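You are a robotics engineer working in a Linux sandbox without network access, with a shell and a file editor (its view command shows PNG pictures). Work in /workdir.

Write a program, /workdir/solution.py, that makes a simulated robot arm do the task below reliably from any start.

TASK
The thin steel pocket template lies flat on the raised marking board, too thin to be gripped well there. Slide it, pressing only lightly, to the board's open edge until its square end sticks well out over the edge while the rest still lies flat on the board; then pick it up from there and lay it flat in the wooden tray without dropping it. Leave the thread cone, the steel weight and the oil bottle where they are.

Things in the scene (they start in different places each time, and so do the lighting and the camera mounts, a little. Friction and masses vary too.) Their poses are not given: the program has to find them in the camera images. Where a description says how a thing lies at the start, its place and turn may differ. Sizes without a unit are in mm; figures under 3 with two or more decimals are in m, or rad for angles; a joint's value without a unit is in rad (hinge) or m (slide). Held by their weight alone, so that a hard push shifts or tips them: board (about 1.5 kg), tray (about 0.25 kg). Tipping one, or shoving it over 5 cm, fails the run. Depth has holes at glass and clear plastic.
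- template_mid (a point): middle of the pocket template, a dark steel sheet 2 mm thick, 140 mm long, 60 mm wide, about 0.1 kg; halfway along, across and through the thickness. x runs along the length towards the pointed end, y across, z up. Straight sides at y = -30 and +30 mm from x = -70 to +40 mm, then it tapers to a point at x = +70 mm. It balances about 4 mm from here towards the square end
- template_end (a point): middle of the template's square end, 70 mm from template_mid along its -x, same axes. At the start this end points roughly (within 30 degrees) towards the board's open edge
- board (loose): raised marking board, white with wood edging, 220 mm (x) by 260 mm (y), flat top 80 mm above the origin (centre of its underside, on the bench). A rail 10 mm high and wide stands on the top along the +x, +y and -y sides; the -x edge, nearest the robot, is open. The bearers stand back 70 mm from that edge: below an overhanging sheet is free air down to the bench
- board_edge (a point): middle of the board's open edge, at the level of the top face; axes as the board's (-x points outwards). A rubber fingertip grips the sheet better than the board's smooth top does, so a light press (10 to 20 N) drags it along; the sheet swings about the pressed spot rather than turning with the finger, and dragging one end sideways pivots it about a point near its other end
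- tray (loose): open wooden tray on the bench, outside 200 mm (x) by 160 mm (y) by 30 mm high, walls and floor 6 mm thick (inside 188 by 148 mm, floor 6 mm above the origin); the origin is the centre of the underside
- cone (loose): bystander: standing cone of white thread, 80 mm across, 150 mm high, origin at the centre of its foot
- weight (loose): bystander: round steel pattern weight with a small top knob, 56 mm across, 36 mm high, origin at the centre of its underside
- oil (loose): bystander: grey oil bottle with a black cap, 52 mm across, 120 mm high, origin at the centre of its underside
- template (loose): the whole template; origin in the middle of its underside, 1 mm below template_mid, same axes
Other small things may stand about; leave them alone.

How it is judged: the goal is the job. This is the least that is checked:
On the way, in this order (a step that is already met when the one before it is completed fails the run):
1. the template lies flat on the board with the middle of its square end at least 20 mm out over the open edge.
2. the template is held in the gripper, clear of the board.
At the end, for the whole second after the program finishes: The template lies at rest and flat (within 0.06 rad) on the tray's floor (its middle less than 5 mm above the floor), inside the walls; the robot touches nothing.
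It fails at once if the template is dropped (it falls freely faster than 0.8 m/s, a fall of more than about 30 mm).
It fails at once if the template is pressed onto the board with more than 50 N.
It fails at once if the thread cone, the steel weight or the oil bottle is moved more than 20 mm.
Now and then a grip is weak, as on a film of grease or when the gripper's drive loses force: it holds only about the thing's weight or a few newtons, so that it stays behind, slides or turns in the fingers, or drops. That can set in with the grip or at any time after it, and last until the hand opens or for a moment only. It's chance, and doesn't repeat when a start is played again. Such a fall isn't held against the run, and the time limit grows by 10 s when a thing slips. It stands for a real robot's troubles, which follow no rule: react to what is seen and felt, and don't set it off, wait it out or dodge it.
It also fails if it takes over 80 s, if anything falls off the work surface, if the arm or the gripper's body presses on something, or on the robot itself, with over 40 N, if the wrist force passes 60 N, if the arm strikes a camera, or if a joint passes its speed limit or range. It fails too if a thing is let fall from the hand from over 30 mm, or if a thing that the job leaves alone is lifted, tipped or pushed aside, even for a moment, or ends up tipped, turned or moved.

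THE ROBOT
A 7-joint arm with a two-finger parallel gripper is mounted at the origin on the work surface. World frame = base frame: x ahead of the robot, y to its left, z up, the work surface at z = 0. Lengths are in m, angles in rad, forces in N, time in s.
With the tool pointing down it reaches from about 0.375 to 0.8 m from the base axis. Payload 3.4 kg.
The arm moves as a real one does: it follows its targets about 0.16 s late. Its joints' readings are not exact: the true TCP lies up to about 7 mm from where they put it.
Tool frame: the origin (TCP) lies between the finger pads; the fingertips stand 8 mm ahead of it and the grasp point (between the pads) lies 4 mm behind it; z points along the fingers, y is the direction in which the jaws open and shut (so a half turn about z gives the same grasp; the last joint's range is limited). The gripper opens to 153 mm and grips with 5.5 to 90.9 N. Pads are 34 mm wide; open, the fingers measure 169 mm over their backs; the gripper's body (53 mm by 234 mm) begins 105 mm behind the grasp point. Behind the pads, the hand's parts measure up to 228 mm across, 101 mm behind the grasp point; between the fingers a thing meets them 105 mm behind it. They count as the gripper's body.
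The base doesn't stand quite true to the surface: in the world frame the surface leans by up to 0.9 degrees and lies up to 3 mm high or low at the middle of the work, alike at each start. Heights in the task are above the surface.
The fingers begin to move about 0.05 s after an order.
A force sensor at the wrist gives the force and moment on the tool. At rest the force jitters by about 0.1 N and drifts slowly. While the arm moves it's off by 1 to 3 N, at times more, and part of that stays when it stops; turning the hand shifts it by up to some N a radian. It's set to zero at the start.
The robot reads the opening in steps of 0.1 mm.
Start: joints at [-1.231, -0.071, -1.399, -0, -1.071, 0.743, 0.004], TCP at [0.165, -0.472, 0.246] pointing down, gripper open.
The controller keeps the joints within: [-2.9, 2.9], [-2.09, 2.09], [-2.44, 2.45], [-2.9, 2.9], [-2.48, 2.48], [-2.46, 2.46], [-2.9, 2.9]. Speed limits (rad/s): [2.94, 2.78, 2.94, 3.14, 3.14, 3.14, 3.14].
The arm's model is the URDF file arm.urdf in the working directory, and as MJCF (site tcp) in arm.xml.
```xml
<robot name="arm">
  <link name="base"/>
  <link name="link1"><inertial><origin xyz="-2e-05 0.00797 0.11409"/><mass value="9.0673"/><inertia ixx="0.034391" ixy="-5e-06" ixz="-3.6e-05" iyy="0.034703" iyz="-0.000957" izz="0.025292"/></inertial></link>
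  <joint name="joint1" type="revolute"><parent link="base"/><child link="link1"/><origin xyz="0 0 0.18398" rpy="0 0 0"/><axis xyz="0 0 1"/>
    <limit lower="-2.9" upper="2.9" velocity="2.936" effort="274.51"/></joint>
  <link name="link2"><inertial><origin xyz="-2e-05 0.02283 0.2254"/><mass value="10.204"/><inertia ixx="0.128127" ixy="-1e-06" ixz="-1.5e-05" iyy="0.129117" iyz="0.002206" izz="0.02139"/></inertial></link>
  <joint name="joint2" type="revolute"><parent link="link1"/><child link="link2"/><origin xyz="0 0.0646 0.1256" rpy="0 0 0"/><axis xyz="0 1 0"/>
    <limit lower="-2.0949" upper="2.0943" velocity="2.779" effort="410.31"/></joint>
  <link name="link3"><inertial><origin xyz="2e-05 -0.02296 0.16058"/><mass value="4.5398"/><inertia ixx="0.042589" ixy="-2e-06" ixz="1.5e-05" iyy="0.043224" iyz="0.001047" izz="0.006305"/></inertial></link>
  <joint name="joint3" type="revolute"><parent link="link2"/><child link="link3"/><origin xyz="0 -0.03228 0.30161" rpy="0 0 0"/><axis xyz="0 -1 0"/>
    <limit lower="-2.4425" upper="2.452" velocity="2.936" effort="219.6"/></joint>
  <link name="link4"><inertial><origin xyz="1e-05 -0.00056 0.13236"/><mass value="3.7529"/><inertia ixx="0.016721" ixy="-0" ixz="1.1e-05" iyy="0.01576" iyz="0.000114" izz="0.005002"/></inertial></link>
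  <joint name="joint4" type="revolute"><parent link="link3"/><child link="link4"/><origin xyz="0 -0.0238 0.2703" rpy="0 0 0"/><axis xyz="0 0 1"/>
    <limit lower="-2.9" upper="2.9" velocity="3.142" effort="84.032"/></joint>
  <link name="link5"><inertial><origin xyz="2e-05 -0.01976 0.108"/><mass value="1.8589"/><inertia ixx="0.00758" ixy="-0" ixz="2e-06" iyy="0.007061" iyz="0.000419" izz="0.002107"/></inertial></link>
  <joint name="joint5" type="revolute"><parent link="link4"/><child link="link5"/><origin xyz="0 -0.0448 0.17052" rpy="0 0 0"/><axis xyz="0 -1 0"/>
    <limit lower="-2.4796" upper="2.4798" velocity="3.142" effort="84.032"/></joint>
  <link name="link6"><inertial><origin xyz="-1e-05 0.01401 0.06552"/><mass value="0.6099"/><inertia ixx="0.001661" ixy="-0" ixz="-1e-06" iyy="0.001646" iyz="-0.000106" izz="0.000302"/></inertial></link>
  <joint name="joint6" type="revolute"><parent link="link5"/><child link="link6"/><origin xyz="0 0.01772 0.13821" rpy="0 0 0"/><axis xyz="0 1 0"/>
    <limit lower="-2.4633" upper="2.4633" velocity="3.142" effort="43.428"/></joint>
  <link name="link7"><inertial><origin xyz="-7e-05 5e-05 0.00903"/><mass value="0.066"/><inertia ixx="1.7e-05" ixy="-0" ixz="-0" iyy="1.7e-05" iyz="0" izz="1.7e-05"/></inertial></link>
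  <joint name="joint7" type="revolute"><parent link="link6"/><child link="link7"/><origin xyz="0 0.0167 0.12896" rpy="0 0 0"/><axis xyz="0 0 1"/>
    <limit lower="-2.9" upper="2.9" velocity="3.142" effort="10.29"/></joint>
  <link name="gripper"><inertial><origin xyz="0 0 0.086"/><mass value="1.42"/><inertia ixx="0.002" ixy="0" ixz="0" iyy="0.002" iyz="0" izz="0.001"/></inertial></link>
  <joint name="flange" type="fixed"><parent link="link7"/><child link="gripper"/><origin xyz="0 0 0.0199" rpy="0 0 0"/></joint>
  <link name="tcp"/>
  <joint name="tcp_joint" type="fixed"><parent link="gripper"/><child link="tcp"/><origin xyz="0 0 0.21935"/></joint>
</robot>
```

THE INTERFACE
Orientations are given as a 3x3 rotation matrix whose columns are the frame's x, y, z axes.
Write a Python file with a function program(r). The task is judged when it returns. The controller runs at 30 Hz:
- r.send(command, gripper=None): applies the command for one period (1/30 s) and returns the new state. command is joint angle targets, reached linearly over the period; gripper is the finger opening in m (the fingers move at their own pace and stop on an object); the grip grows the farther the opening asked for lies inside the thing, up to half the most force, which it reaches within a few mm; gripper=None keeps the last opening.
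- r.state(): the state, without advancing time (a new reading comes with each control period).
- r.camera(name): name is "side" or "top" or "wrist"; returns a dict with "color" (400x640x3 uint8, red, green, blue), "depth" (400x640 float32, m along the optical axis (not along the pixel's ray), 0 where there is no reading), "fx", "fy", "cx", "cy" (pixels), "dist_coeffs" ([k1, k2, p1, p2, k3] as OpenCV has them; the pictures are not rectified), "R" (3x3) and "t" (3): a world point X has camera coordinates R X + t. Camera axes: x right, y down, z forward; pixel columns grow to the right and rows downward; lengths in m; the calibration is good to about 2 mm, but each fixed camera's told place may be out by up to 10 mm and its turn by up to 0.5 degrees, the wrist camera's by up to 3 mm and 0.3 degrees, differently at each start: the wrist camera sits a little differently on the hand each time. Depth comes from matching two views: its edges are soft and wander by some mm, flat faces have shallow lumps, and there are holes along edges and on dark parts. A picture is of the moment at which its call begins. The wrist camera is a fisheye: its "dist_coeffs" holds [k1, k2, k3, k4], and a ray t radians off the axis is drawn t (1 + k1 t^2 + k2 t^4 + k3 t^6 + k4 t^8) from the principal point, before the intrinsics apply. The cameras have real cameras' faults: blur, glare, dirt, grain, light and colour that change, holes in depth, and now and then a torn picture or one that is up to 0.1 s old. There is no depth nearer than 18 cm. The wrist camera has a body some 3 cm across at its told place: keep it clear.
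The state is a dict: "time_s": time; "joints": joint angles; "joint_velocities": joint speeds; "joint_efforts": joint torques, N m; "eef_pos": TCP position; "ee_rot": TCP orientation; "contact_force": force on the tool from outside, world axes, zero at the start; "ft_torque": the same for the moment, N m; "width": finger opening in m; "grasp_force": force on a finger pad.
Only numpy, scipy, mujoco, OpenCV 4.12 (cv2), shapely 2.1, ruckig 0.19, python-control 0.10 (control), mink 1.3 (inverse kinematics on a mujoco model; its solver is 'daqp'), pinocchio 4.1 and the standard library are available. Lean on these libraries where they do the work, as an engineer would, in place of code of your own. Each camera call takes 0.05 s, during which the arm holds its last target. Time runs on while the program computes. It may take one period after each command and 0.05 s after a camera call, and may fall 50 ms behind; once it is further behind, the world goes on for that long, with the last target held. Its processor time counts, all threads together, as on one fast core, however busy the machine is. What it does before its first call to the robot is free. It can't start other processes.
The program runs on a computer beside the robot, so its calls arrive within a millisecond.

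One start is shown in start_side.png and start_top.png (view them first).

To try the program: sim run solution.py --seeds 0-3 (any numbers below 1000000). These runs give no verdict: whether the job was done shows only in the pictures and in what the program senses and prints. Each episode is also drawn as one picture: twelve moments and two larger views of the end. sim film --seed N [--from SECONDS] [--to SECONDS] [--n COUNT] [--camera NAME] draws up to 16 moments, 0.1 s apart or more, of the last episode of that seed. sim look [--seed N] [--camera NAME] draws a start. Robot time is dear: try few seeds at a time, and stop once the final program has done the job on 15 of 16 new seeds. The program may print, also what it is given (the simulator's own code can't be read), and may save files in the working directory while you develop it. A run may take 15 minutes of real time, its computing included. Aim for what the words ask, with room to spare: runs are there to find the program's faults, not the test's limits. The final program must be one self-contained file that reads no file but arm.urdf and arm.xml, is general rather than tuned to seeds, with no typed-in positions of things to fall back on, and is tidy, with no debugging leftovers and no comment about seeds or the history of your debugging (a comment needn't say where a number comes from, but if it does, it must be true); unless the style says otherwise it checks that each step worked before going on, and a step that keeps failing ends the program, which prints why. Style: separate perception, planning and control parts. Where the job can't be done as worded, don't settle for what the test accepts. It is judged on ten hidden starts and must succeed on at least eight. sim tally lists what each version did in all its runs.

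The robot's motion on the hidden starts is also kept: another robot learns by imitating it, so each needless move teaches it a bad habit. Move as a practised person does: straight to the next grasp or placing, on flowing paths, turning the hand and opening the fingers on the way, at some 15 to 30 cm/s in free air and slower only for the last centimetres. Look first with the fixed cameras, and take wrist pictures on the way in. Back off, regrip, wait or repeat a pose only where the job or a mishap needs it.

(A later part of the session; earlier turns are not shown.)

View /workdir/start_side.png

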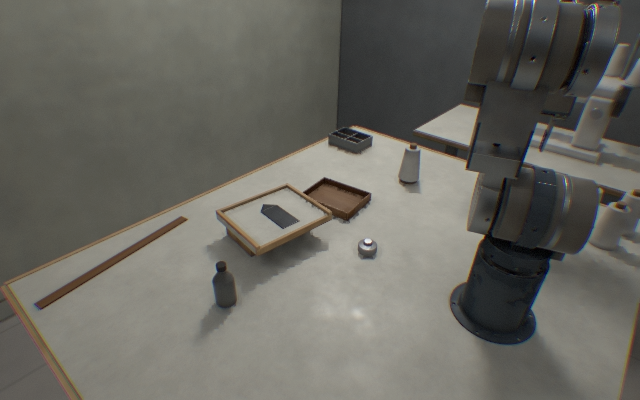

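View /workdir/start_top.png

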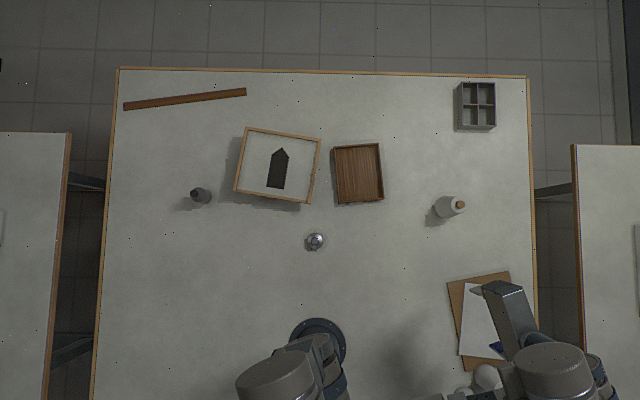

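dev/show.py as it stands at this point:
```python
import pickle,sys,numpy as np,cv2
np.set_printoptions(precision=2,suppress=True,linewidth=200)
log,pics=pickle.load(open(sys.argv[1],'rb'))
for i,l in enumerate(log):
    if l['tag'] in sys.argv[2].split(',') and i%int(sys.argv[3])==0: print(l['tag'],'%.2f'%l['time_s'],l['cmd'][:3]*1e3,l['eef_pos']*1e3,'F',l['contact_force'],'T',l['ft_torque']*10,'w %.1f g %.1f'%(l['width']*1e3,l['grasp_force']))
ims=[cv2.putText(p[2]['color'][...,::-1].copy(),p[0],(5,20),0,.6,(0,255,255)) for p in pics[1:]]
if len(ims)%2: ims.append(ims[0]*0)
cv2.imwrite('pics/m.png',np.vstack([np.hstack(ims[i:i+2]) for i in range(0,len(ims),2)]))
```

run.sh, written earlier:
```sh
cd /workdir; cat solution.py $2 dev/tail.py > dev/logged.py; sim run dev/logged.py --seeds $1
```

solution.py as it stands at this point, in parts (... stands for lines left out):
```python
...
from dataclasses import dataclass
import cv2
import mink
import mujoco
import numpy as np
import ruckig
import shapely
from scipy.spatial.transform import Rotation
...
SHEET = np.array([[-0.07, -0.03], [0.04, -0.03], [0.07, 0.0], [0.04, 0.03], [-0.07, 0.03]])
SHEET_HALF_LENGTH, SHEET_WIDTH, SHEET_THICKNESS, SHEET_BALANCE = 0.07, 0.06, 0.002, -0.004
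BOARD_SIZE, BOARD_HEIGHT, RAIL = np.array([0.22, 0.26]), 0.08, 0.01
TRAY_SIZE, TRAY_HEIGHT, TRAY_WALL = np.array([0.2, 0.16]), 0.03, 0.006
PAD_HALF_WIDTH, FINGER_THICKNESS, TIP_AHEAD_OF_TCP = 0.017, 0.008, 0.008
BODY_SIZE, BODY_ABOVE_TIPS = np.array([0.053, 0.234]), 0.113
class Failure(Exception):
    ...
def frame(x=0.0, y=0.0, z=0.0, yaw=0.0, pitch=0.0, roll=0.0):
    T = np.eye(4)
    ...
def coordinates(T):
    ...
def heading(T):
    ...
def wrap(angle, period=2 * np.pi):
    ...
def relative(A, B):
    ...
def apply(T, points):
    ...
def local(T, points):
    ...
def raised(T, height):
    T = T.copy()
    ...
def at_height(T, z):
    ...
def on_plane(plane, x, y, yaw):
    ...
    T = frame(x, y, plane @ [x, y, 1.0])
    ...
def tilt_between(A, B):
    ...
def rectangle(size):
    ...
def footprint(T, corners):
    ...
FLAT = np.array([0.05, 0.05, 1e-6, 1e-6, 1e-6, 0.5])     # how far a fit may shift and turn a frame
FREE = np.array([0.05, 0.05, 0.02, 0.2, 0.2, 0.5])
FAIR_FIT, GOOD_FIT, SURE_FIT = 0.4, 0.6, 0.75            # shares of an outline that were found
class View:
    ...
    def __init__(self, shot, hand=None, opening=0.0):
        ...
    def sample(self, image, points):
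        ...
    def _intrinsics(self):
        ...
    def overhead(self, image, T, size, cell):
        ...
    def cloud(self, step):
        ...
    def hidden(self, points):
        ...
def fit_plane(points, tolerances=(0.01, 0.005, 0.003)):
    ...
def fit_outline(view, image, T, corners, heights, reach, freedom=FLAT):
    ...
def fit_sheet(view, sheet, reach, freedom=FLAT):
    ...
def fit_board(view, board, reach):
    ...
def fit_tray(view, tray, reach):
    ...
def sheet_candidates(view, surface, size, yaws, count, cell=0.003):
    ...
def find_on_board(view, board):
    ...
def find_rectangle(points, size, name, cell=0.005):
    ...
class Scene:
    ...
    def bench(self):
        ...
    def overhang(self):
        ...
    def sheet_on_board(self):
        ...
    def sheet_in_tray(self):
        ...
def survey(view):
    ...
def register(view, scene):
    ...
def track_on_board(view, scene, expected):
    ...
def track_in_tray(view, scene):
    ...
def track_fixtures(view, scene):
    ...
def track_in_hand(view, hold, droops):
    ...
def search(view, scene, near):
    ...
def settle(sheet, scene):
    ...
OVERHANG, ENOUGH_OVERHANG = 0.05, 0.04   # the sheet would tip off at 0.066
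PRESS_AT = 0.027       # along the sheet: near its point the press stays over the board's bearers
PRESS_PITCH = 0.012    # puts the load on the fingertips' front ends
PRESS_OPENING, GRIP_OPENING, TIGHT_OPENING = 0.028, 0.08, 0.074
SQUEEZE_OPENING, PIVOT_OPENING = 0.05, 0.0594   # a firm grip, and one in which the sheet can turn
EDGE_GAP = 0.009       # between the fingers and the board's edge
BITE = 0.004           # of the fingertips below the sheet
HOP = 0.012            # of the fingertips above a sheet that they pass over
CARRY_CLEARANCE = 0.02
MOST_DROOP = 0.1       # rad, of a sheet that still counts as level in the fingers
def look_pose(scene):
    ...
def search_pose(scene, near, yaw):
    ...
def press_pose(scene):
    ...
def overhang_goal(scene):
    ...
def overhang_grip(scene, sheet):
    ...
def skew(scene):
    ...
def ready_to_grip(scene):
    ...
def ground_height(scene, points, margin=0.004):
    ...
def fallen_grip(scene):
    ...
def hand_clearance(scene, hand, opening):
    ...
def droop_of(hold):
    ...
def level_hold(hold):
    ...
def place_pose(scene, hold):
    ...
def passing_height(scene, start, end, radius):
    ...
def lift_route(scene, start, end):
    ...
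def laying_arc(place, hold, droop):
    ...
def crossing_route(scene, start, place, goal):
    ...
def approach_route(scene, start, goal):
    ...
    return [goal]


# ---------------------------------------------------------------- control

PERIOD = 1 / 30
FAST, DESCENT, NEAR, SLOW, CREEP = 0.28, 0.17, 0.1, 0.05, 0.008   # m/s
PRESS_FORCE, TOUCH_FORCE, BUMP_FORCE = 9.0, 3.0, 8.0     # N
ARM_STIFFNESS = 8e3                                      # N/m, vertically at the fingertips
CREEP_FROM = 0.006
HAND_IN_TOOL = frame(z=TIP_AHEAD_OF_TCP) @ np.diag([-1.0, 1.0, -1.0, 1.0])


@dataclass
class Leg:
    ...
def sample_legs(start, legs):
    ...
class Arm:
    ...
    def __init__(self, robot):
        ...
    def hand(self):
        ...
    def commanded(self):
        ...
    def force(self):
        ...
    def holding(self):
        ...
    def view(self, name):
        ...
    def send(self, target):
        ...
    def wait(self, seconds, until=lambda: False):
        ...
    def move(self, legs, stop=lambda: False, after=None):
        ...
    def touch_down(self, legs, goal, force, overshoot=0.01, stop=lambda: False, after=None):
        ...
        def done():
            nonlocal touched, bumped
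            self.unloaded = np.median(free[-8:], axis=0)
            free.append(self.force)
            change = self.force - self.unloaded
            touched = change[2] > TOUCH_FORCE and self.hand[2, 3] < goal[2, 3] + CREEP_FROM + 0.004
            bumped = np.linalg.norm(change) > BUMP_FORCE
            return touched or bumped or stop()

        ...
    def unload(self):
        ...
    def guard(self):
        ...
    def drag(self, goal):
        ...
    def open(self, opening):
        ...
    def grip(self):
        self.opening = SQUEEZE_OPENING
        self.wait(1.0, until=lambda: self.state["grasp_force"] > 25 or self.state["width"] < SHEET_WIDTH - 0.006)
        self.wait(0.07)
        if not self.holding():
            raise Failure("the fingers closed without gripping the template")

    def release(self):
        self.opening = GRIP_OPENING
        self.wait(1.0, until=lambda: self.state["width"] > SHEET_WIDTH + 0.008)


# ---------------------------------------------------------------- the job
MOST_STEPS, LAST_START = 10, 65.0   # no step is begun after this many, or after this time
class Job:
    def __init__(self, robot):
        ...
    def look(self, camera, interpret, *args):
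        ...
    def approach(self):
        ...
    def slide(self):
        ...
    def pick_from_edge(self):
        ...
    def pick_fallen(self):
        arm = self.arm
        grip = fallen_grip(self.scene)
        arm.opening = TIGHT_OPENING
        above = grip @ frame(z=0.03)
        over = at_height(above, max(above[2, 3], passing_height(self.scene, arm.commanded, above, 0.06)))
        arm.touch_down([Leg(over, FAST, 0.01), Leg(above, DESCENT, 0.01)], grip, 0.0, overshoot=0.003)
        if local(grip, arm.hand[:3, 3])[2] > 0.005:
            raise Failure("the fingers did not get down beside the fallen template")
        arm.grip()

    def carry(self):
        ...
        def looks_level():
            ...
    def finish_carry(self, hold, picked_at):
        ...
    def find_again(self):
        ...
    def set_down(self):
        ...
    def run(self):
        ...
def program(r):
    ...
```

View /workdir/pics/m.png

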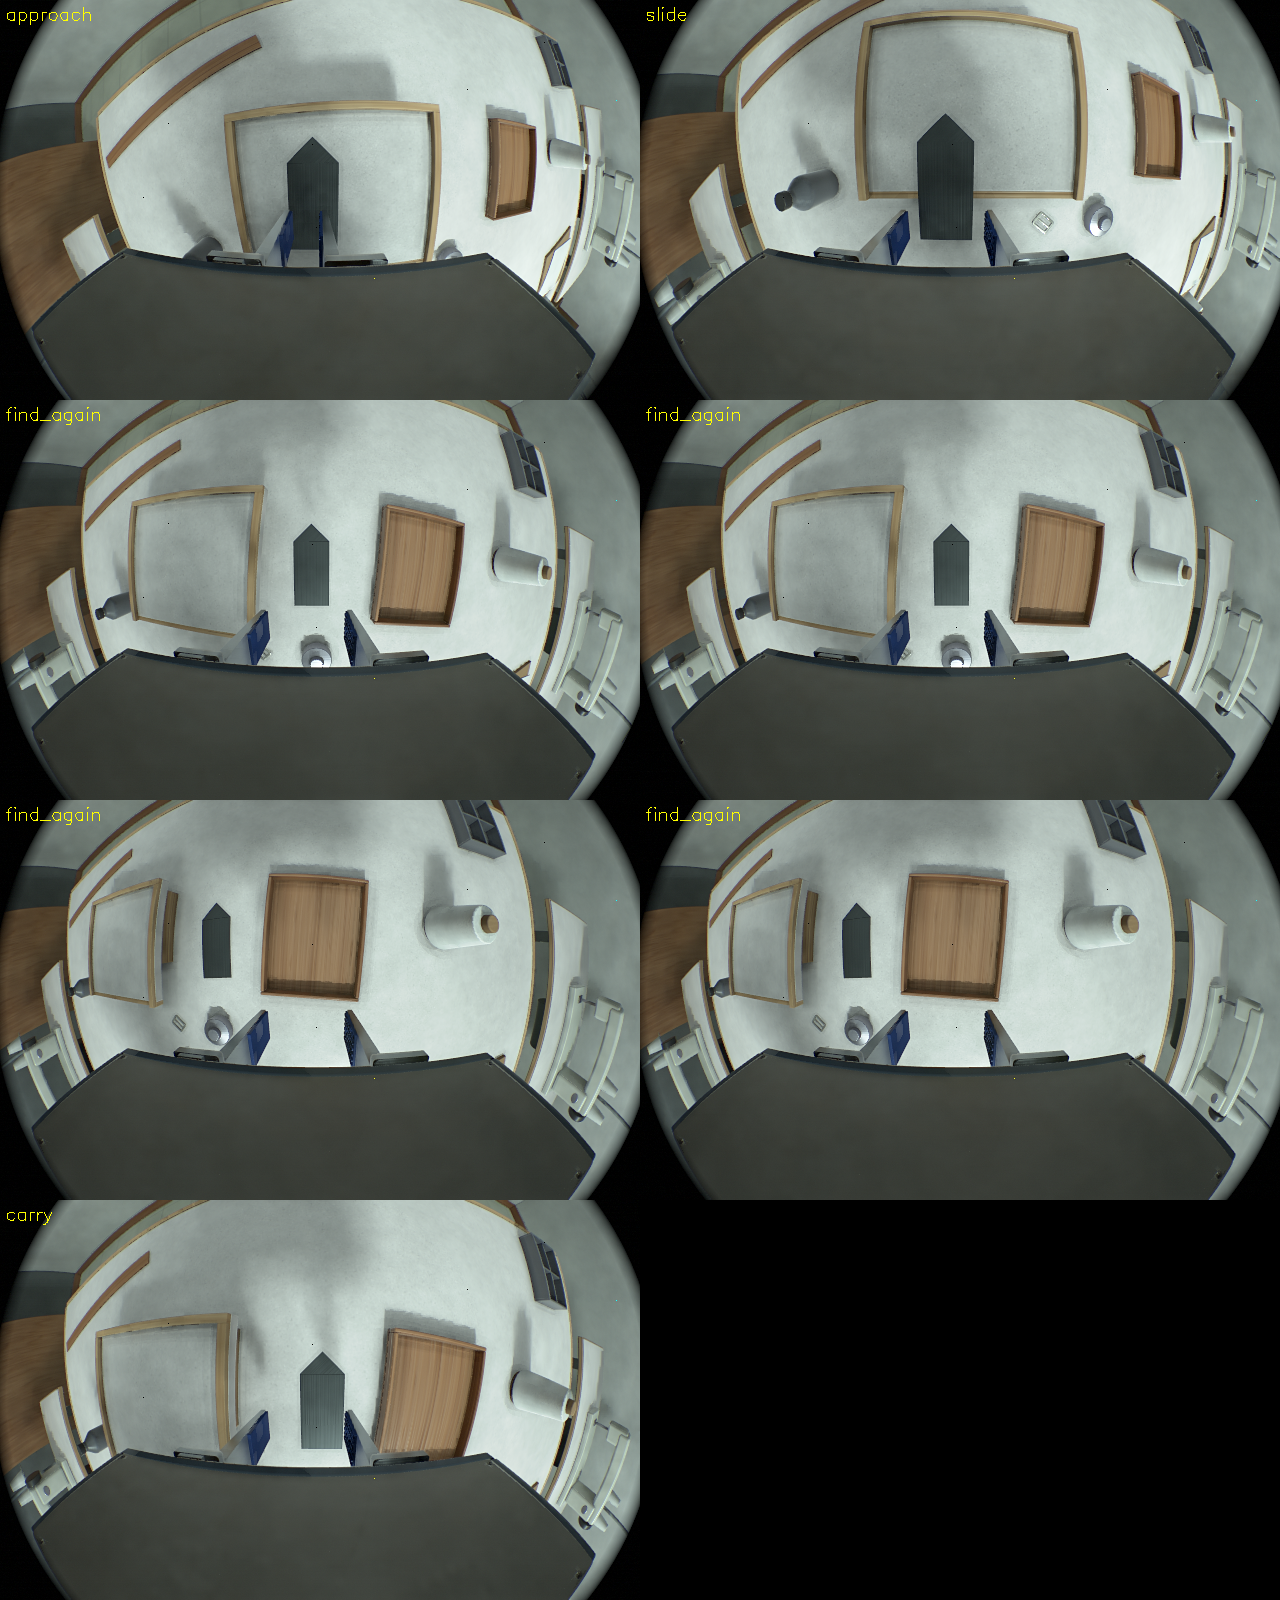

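```bash
cd /workdir; python - <<'E'
exec(open('dev/ed.py').read())
rep("touched = change[2] > TOUCH_FORCE and self.hand[2, 3] < goal[2, 3] + CREEP_FROM + 0.004",
    "touched = change[2] > TOUCH_FORCE and np.linalg.norm(self.hand[:3, 3] - goal[:3, 3]) < 2 * CREEP_FROM")
rep('''    def release(self):''','''    def pinch(self):
        """Close slowly and lightly: with only their very tips beside the sheet, fingers that squeeze ride over it."""
        for self.opening in np.r_[np.arange(TIGHT_OPENING, 0.061, -0.0015), np.arange(0.061, 0.056, -0.0002)]:
            self.send(self.target)
            if self.state["grasp_force"] > PINCH_FORCE and self.state["width"] < SHEET_WIDTH + 0.0005:
                break
        self.wait(0.1)
        if not self.holding():
            raise Failure("the fingers closed without gripping the template")

    def release(self):''')
rep("PRESS_FORCE, TOUCH_FORCE, BUMP_FORCE = 9.0, 3.0, 8.0     # N","PRESS_FORCE, TOUCH_FORCE, BUMP_FORCE, PINCH_FORCE = 9.0, 3.0, 8.0, 9.0   # N")
rep('''            raise Failure("the fingers did not get down beside the fallen template")
        arm.grip()
''','''            raise Failure("the fingers did not get down beside the fallen template")
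        arm.pinch()
        arm.unload()
''')
save()
E
bash dev/run.sh 4 dev/t1.py;  python dev/show.py data/r_371c7e.pkl pick_fallen,setdown,carry,finish_carry 1 | awk '($2>11.6 && $2<12.5) || ($2>16.5 && $2<18.4)' | cut -c1-150
```

View /workdir/pics/m.png

```text
seed 4: ran (33.1 s, 0.6 s of it while the program computed)
  peaks (forces smoothed over 0.04 s; joint_speed as a share of its limit): {'wrist_N': 14.76, 'joint_speed': 0.41}
  printed:
    The square end is 49 mm out over the edge, 0.01 rad askew.
    set True True
    found [ 0.0032 -0.1975  0.002   0.113   0.      0.    ] exp [ 0.0034 -0.1968  0.002   0.1082  0.      0.    ]
    grip 0.05909999999999999 11.990421829002988
    set False True
    found [-0.0338 -0.3821  0.0207  0.2243  0.2228  0.0383] exp [-0.0316 -0.3809  0.028   0.2214  0.24    0.    ]
    grip 0.05954999999999999 17.44378387928009
    True [-0.0007 -0.0015  0.002   0.0018 -0.     -0.    ]
    log 371c7e
seed 4 drawn, picture: /workdir/pics/film_20_4.png
1 run
setdown 11.62 [546.27  20.88   3.67] [546.53  20.85  13.14] F [ 0.24  0.06 -1.39] T [ 0.02  0.29 -0.13] w 59.1 g 45.4
setdown 11.65 [546.27  20.88   3.4 ] [546.48  20.86  12.79] F [ 0.59 -0.01 -1.43] T [ 0.08  0.08 -0.14] w 59.1 g 45.4
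setdown 11.68 [546.27  20.88   3.14] [546.45  20.86  12.48] F [ 0.52  0.04 -1.29] T [ 0.09  0.23 -0.  ] w 59.1 g 45.4
setdown 11.72 [546.26  20.88   2.87] [546.45  20.86  12.19] F [ 0.66  0.16 -1.33] T [-0.08  0.13 -0.06] w 59.1 g 45.4
setdown 11.75 [546.26  20.88   2.6 ] [546.44  20.86  11.92] F [ 0.59  0.05 -1.22] T [0.   0.04 0.04] w 59.1 g 45.4
setdown 11.78 [546.26  20.88   2.34] [546.45  20.86  11.65] F [ 0.6  -0.07 -1.27] T [0.12 0.13 0.02] w 59.1 g 45.4
setdown 11.82 [546.25  20.89   2.07] [546.47  20.87  11.39] F [ 0.66 -0.1  -1.21] T [ 0.06  0.09 -0.16] w 59.1 g 45.4
setdown 11.85 [546.25  20.89   1.8 ] [546.46  20.86  11.12] F [ 0.51 -0.11 -0.95] T [-0.03  0.05 -0.1 ] w 59.1 g 45.4
setdown 11.88 [546.25  20.89   1.54] [546.45  20.87  10.85] F [ 0.26 -0.02 -0.99] T [ 0.03  0.06 -0.1 ] w 59.1 g 45.4
setdown 11.92 [546.24  20.89   1.27] [546.44  20.86  10.58] F [ 0.43 -0.06 -0.95] T [ 0.1   0.01 -0.07] w 59.1 g 45.4
setdown 11.95 [546.24  20.89   1.  ] [546.45  20.86  10.41] F [-1.86  0.52 10.68] T [-2.46  6.73 -1.02] w 59.1 g 51.1
setdown 11.98 [546.24  20.89   3.92] [546.44  20.85  10.39] F [-2.17  0.68 15.48] T [-3.72  7.19 -0.89] w 59.1 g 53.9
setdown 12.02 [546.24  20.89   3.92] [546.45  20.86  10.4 ] F [-2.24  0.68 15.21] T [-3.89  7.82 -1.18] w 59.1 g 53.8
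setdown 12.05 [546.24  20.89   3.92] [546.45  20.86  10.42] F [-1.91  0.31  8.86] T [-2.24  6.48 -0.9 ] w 59.1 g 50.5
setdown 12.08 [546.24  20.89   3.92] [546.45  20.86  10.46] F [-1.29  0.11  2.77] T [-0.99  4.7  -0.6 ] w 59.1 g 47.4
setdown 12.12 [546.24  20.89   4.12] [546.47  20.86  10.47] F [-0.44 -0.02 -0.41] T [-0.38  2.19 -0.3 ] w 59.1 g 45.8
setdown 12.15 [546.24  20.89   4.12] [546.51  20.87  10.51] F [ 0.42 -0.06 -1.15] T [ 0.08  0.2  -0.01] w 59.1 g 45.4
setdown 12.18 [546.24  20.89   4.12] [546.55  20.87  10.57] F [ 0.61  0.16 -0.85] T [ 0.51 -0.3   0.03] w 60.0 g 2.1
setdown 12.22 [546.24  20.89   4.12] [546.62  20.86  10.69] F [0.67 0.13 0.01] T [ 0.06 -0.45  0.03] w 63.9 g 0.0
setdown 12.25 [546.24  20.89   4.12] [546.59  20.87  10.84] F [ 0.78  0.32 -0.19] T [ 0.07 -0.37 -0.  ] w 69.6 g 0.0
pick_fallen 16.51 [589.26  16.48   2.11] [589.43  16.43  10.08] F [-2.41  0.73 15.03] T [-3.93  6.88 -1.33] w 73.9 g 7.2
pick_fallen 16.54 [589.26  16.48   2.11] [589.43  16.43  10.08] F [-2.28  0.64 15.36] T [-4.39  6.67 -1.04] w 73.9 g 7.5
pick_fallen 16.57 [589.26  16.48   2.11] [589.42  16.28  10.07] F [-2.25 -6.3  14.12] T [-20.99   7.29  -0.78] w 73.6 g 7.1
pick_fallen 16.61 [589.26  16.48   2.11] [589.4   15.87  10.06] F [-2.28 -6.27 12.32] T [-17.45   7.14  -0.5 ] w 72.6 g 6.2
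pick_fallen 16.64 [589.26  16.48   2.11] [589.48  15.69  10.07] F [ 0.12 -2.57  8.69] T [-7.53  0.91  0.16] w 71.4 g 4.2
pick_fallen 16.68 [589.26  16.48   2.11] [589.53  15.65  10.07] F [-0.03 -2.82  8.32] T [-7.98  0.64  0.19] w 70.0 g 4.1
pick_fallen 16.71 [589.26  16.48   2.11] [589.56  15.64  10.07] F [ 0.25 -2.75  7.82] T [-8.24  0.04  0.18] w 68.5 g 3.8
pick_fallen 16.74 [589.26  16.48   2.11] [589.57  15.64  10.07] F [ 0.28 -2.78  7.44] T [-8.33  0.1   0.25] w 67.2 g 3.7
pick_fallen 16.77 [589.26  16.48   2.11] [589.58  15.64  10.07] F [ 0.29 -2.8   7.44] T [-8.46 -0.01  0.18] w 65.7 g 3.7
pick_fallen 16.81 [589.26  16.48   2.11] [589.58  15.64  10.07] F [ 0.21 -2.93  7.44] T [-8.24  0.    0.09] w 64.2 g 3.7
pick_fallen 16.84 [589.26  16.48   2.11] [589.58  15.64  10.07] F [ 0.21 -3.03  7.4 ] T [-8.32 -0.24  0.17] w 62.8 g 3.7
pick_fallen 16.88 [589.26  16.48   2.11] [589.58  15.65  10.07] F [ 0.35 -3.    7.36] T [-8.18 -0.32  0.2 ] w 61.8 g 3.6
pick_fallen 16.91 [589.26  16.48   2.11] [589.58  15.64  10.07] F [ 0.29 -2.65  7.4 ] T [-7.57 -0.21 -0.  ] w 61.3 g 3.7
pick_fallen 16.94 [589.26  16.48   2.11] [589.58  15.65  10.07] F [ 0.27 -2.71  7.45] T [-7.87 -0.22  0.25] w 60.9 g 3.7
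pick_fallen 16.98 [589.26  16.48   2.11] [589.58  15.65  10.07] F [ 0.34 -2.7   7.34] T [-7.72 -0.34  0.2 ] w 60.6 g 3.7
pick_fallen 17.01 [589.26  16.48   2.11] [589.58  15.65  10.07] F [ 0.23 -2.66  7.51] T [-7.58 -0.14  0.15] w 60.4 g 3.7
pick_fallen 17.04 [589.26  16.48   2.11] [589.58  15.64  10.07] F [ 0.21 -2.61  7.44] T [-7.65 -0.19  0.12] w 60.1 g 3.7
pick_fallen 17.07 [589.26  16.48   2.11] [589.59  15.64  10.08] F [ 0.24 -2.81  7.46] T [-7.87 -0.29  0.07] w 60.0 g 4.0
pick_fallen 17.11 [589.26  16.48   2.11] [589.58  15.65  10.07] F [ 0.24 -2.73  7.45] T [-7.62 -0.18  0.1 ] w 59.7 g 6.3
pick_fallen 17.14 [589.26  16.48   2.11] [589.58  15.65  10.07] F [ 0.27 -2.62  7.42] T [-7.7  -0.32 -0.01] w 59.5 g 8.4
pick_fallen 17.18 [589.26  16.48   2.11] [589.58  15.65  10.07] F [ 0.2  -2.65  7.39] T [-7.58 -0.32  0.26] w 59.4 g 10.4
pick_fallen 17.21 [589.26  16.48   2.11] [589.58  15.64  10.07] F [ 0.25 -2.62  7.26] T [-7.6  -0.11 -0.02] w 59.2 g 12.4
pick_fallen 17.24 [589.26  16.48   2.11] [589.58  15.65  10.07] F [ 0.38 -2.55  7.45] T [-7.45 -0.25  0.05] w 59.2 g 13.5
pick_fallen 17.27 [589.26  16.48   2.11] [589.59  15.65  10.07] F [ 0.21 -2.71  7.45] T [-7.43 -0.14  0.17] w 59.1 g 14.1
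pick_fallen 17.31 [589.26  16.48   3.61] [589.58  15.65  10.07] F [ 0.23 -2.63  7.32] T [-7.51 -0.21  0.24] w 59.1 g 14.4
pick_fallen 17.34 [589.26  16.48   3.61] [589.58  15.65  10.07] F [ 0.17 -2.54  7.32] T [-7.43 -0.15  0.09] w 59.1 g 14.5
pick_fallen 17.38 [589.26  16.48   3.61] [589.58  15.65  10.07] F [ 0.35 -2.16  4.34] T [-6.57 -0.52  0.02] w 59.1 g 13.2
pick_fallen 17.41 [589.26  16.48   3.61] [589.58  15.68  10.09] F [ 0.48 -1.59  0.92] T [-4.08 -0.84 -0.08] w 59.1 g 12.0
setdown 17.44 [589.26  16.48   3.64] [589.58  15.84  10.12] F [ 0.43 -0.53 -0.47] T [-1.46 -0.43 -0.06] w 59.1 g 11.5
setdown 17.48 [589.26  16.48   3.9 ] [589.64  16.12  10.25] F [0.17 0.41 7.42] T [-1.62  2.2  -0.27] w 58.9 g 10.1
setdown 17.51 [589.26  16.48   4.61] [589.65  16.21  10.43] F [ 0.29 -0.64  2.67] T [-2.66  0.33  0.14] w 58.9 g 8.4
setdown 17.54 [589.26  16.48   5.98] [589.62  16.24  10.63] F [ 0.55 -0.01 -1.26] T [-0.14 -0.72  0.11] w 58.9 g 5.3
setdown 17.57 [589.26  16.48   8.13] [589.39  16.28  10.83] F [ 0.93  0.3  -1.14] T [ 0.25 -0.79 -0.06] w 58.9 g 5.4
setdown 17.61 [589.26  16.48  10.89] [589.01  16.29  11.16] F [ 0.7   0.04 -1.39] T [ 0.1  -0.6  -0.13] w 58.9 g 5.5
setdown 17.64 [589.26  16.48  14.04] [588.56  16.28  11.79] F [ 0.45 -0.39 -2.11] T [ 0.01 -0.48 -0.05] w 58.9 g 5.5
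setdown 17.68 [589.26  16.48  17.36] [588.14  16.28  12.9 ] F [ 0.87 -0.02 -1.94] T [ 0.01 -0.43 -0.01] w 58.9 g 5.5
setdown 17.71 [589.26  16.48  20.7 ] [587.84  16.27  14.57] F [ 0.49  0.2  -2.21] T [-0.1  -0.39 -0.01] w 58.9 g 5.5
setdown 17.74 [589.26  16.48  24.03] [587.74  16.27  16.83] F [ 0.75 -0.09 -2.13] T [ 0.07 -0.14  0.13] w 58.9 g 5.5
setdown 17.77 [589.26  16.48  27.36] [587.89  16.27  19.64] F [ 0.92 -0.07 -1.74] T [-0.03 -0.15  0.07] w 58.9 g 5.5
setdown 17.81 [589.26  16.48  30.7 ] [588.23  16.28  22.88] F [ 0.34 -0.21 -0.98] T [-0.01 -0.28 -0.15] w 58.9 g 5.5
setdown 17.84 [589.26  16.48  34.03] [588.72  16.3   26.42] F [-0.13 -0.61 -1.27] T [ 0.09 -0.37  0.04] w 58.9 g 5.5
setdown 17.88 [589.26  16.48  37.36] [589.23  16.31  30.12] F [ 0.03 -0.05 -1.71] T [-0.19 -0.36 -0.04] w 58.9 g 5.5
setdown 17.91 [589.26  16.48  40.7 ] [589.7   16.34  33.84] F [ 0.35  0.74 -1.56] T [-0.05 -0.57 -0.04] w 58.9 g 5.5
setdown 17.94 [589.26  16.48  44.03] [590.05  16.34  37.51] F [ 0.66  0.2  -1.32] T [-0.09 -0.44 -0.02] w 58.9 g 5.5
setdown 17.98 [589.26  16.48  47.36] [590.28  16.35  41.08] F [ 0.7   0.01 -1.36] T [-0.03 -0.45  0.08] w 58.9 g 5.5
setdown 18.01 [589.26  16.48  50.7 ] [590.36  16.36  44.52] F [ 0.89 -0.24 -0.9 ] T [-0.06 -0.57 -0.12] w 58.9 g 5.5
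setdown 18.04 [589.26  16.48  54.03] [590.34  16.38  47.84] F [ 0.37 -0.27 -0.56] T [ 0.07 -0.38 -0.01] w 58.9 g 5.5
setdown 18.07 [589.26  16.48  57.36] [590.22  16.4   51.07] F [ 0.68 -0.26 -1.13] T [-0.03 -0.44  0.02] w 58.9 g 5.5
setdown 18.11 [589.26  16.48  60.7 ] [590.08  16.43  54.24] F [ 1.2   0.05 -1.08] T [-0.01 -0.45 -0.05] w 58.9 g 5.5
setdown 18.14 [589.26  16.48  64.03] [589.9   16.46  57.39] F [ 0.36  0.06 -1.11] T [-0.02 -0.38  0.02] w 58.9 g 5.5
setdown 18.18 [589.26  16.48  67.36] [589.74  16.49  60.53] F [ 0.66 -0.55 -1.2 ] T [ 0.02 -0.2  -0.08] w 58.9 g 5.5
setdown 18.21 [589.26  16.48  70.7 ] [589.62  16.51  63.71] F [ 0.19 -0.45 -1.7 ] T [ 0.12 -0.29  0.16] w 58.9 g 5.5
setdown 18.24 [589.26  16.48  74.03] [589.53  16.53  66.91] F [ 0.74 -0.57 -1.75] T [-0.08 -0.38 -0.05] w 58.9 g 5.5
setdown 18.27 [589.26  16.48  77.36] [589.47  16.55  70.16] F [ 0.28  0.1  -2.02] T [-0.12 -0.36  0.  ] w 58.9 g 5.5
setdown 18.31 [589.26  16.48  80.7 ] [589.45  16.57  73.44] F [ 0.13 -0.52 -2.16] T [-0.04 -0.48 -0.03] w 58.9 g 5.5
setdown 18.34 [589.26  16.48  84.03] [589.43  16.58  76.75] F [ 0.72 -0.5  -1.91] T [-0.06 -0.48 -0.02] w 58.9 g 5.5
setdown 18.38 [589.26  16.48  87.36] [589.44  16.59  80.07] F [ 0.32 -0.11 -1.79] T [ 0.06 -0.28 -0.15] w 58.9 g 5.5
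```

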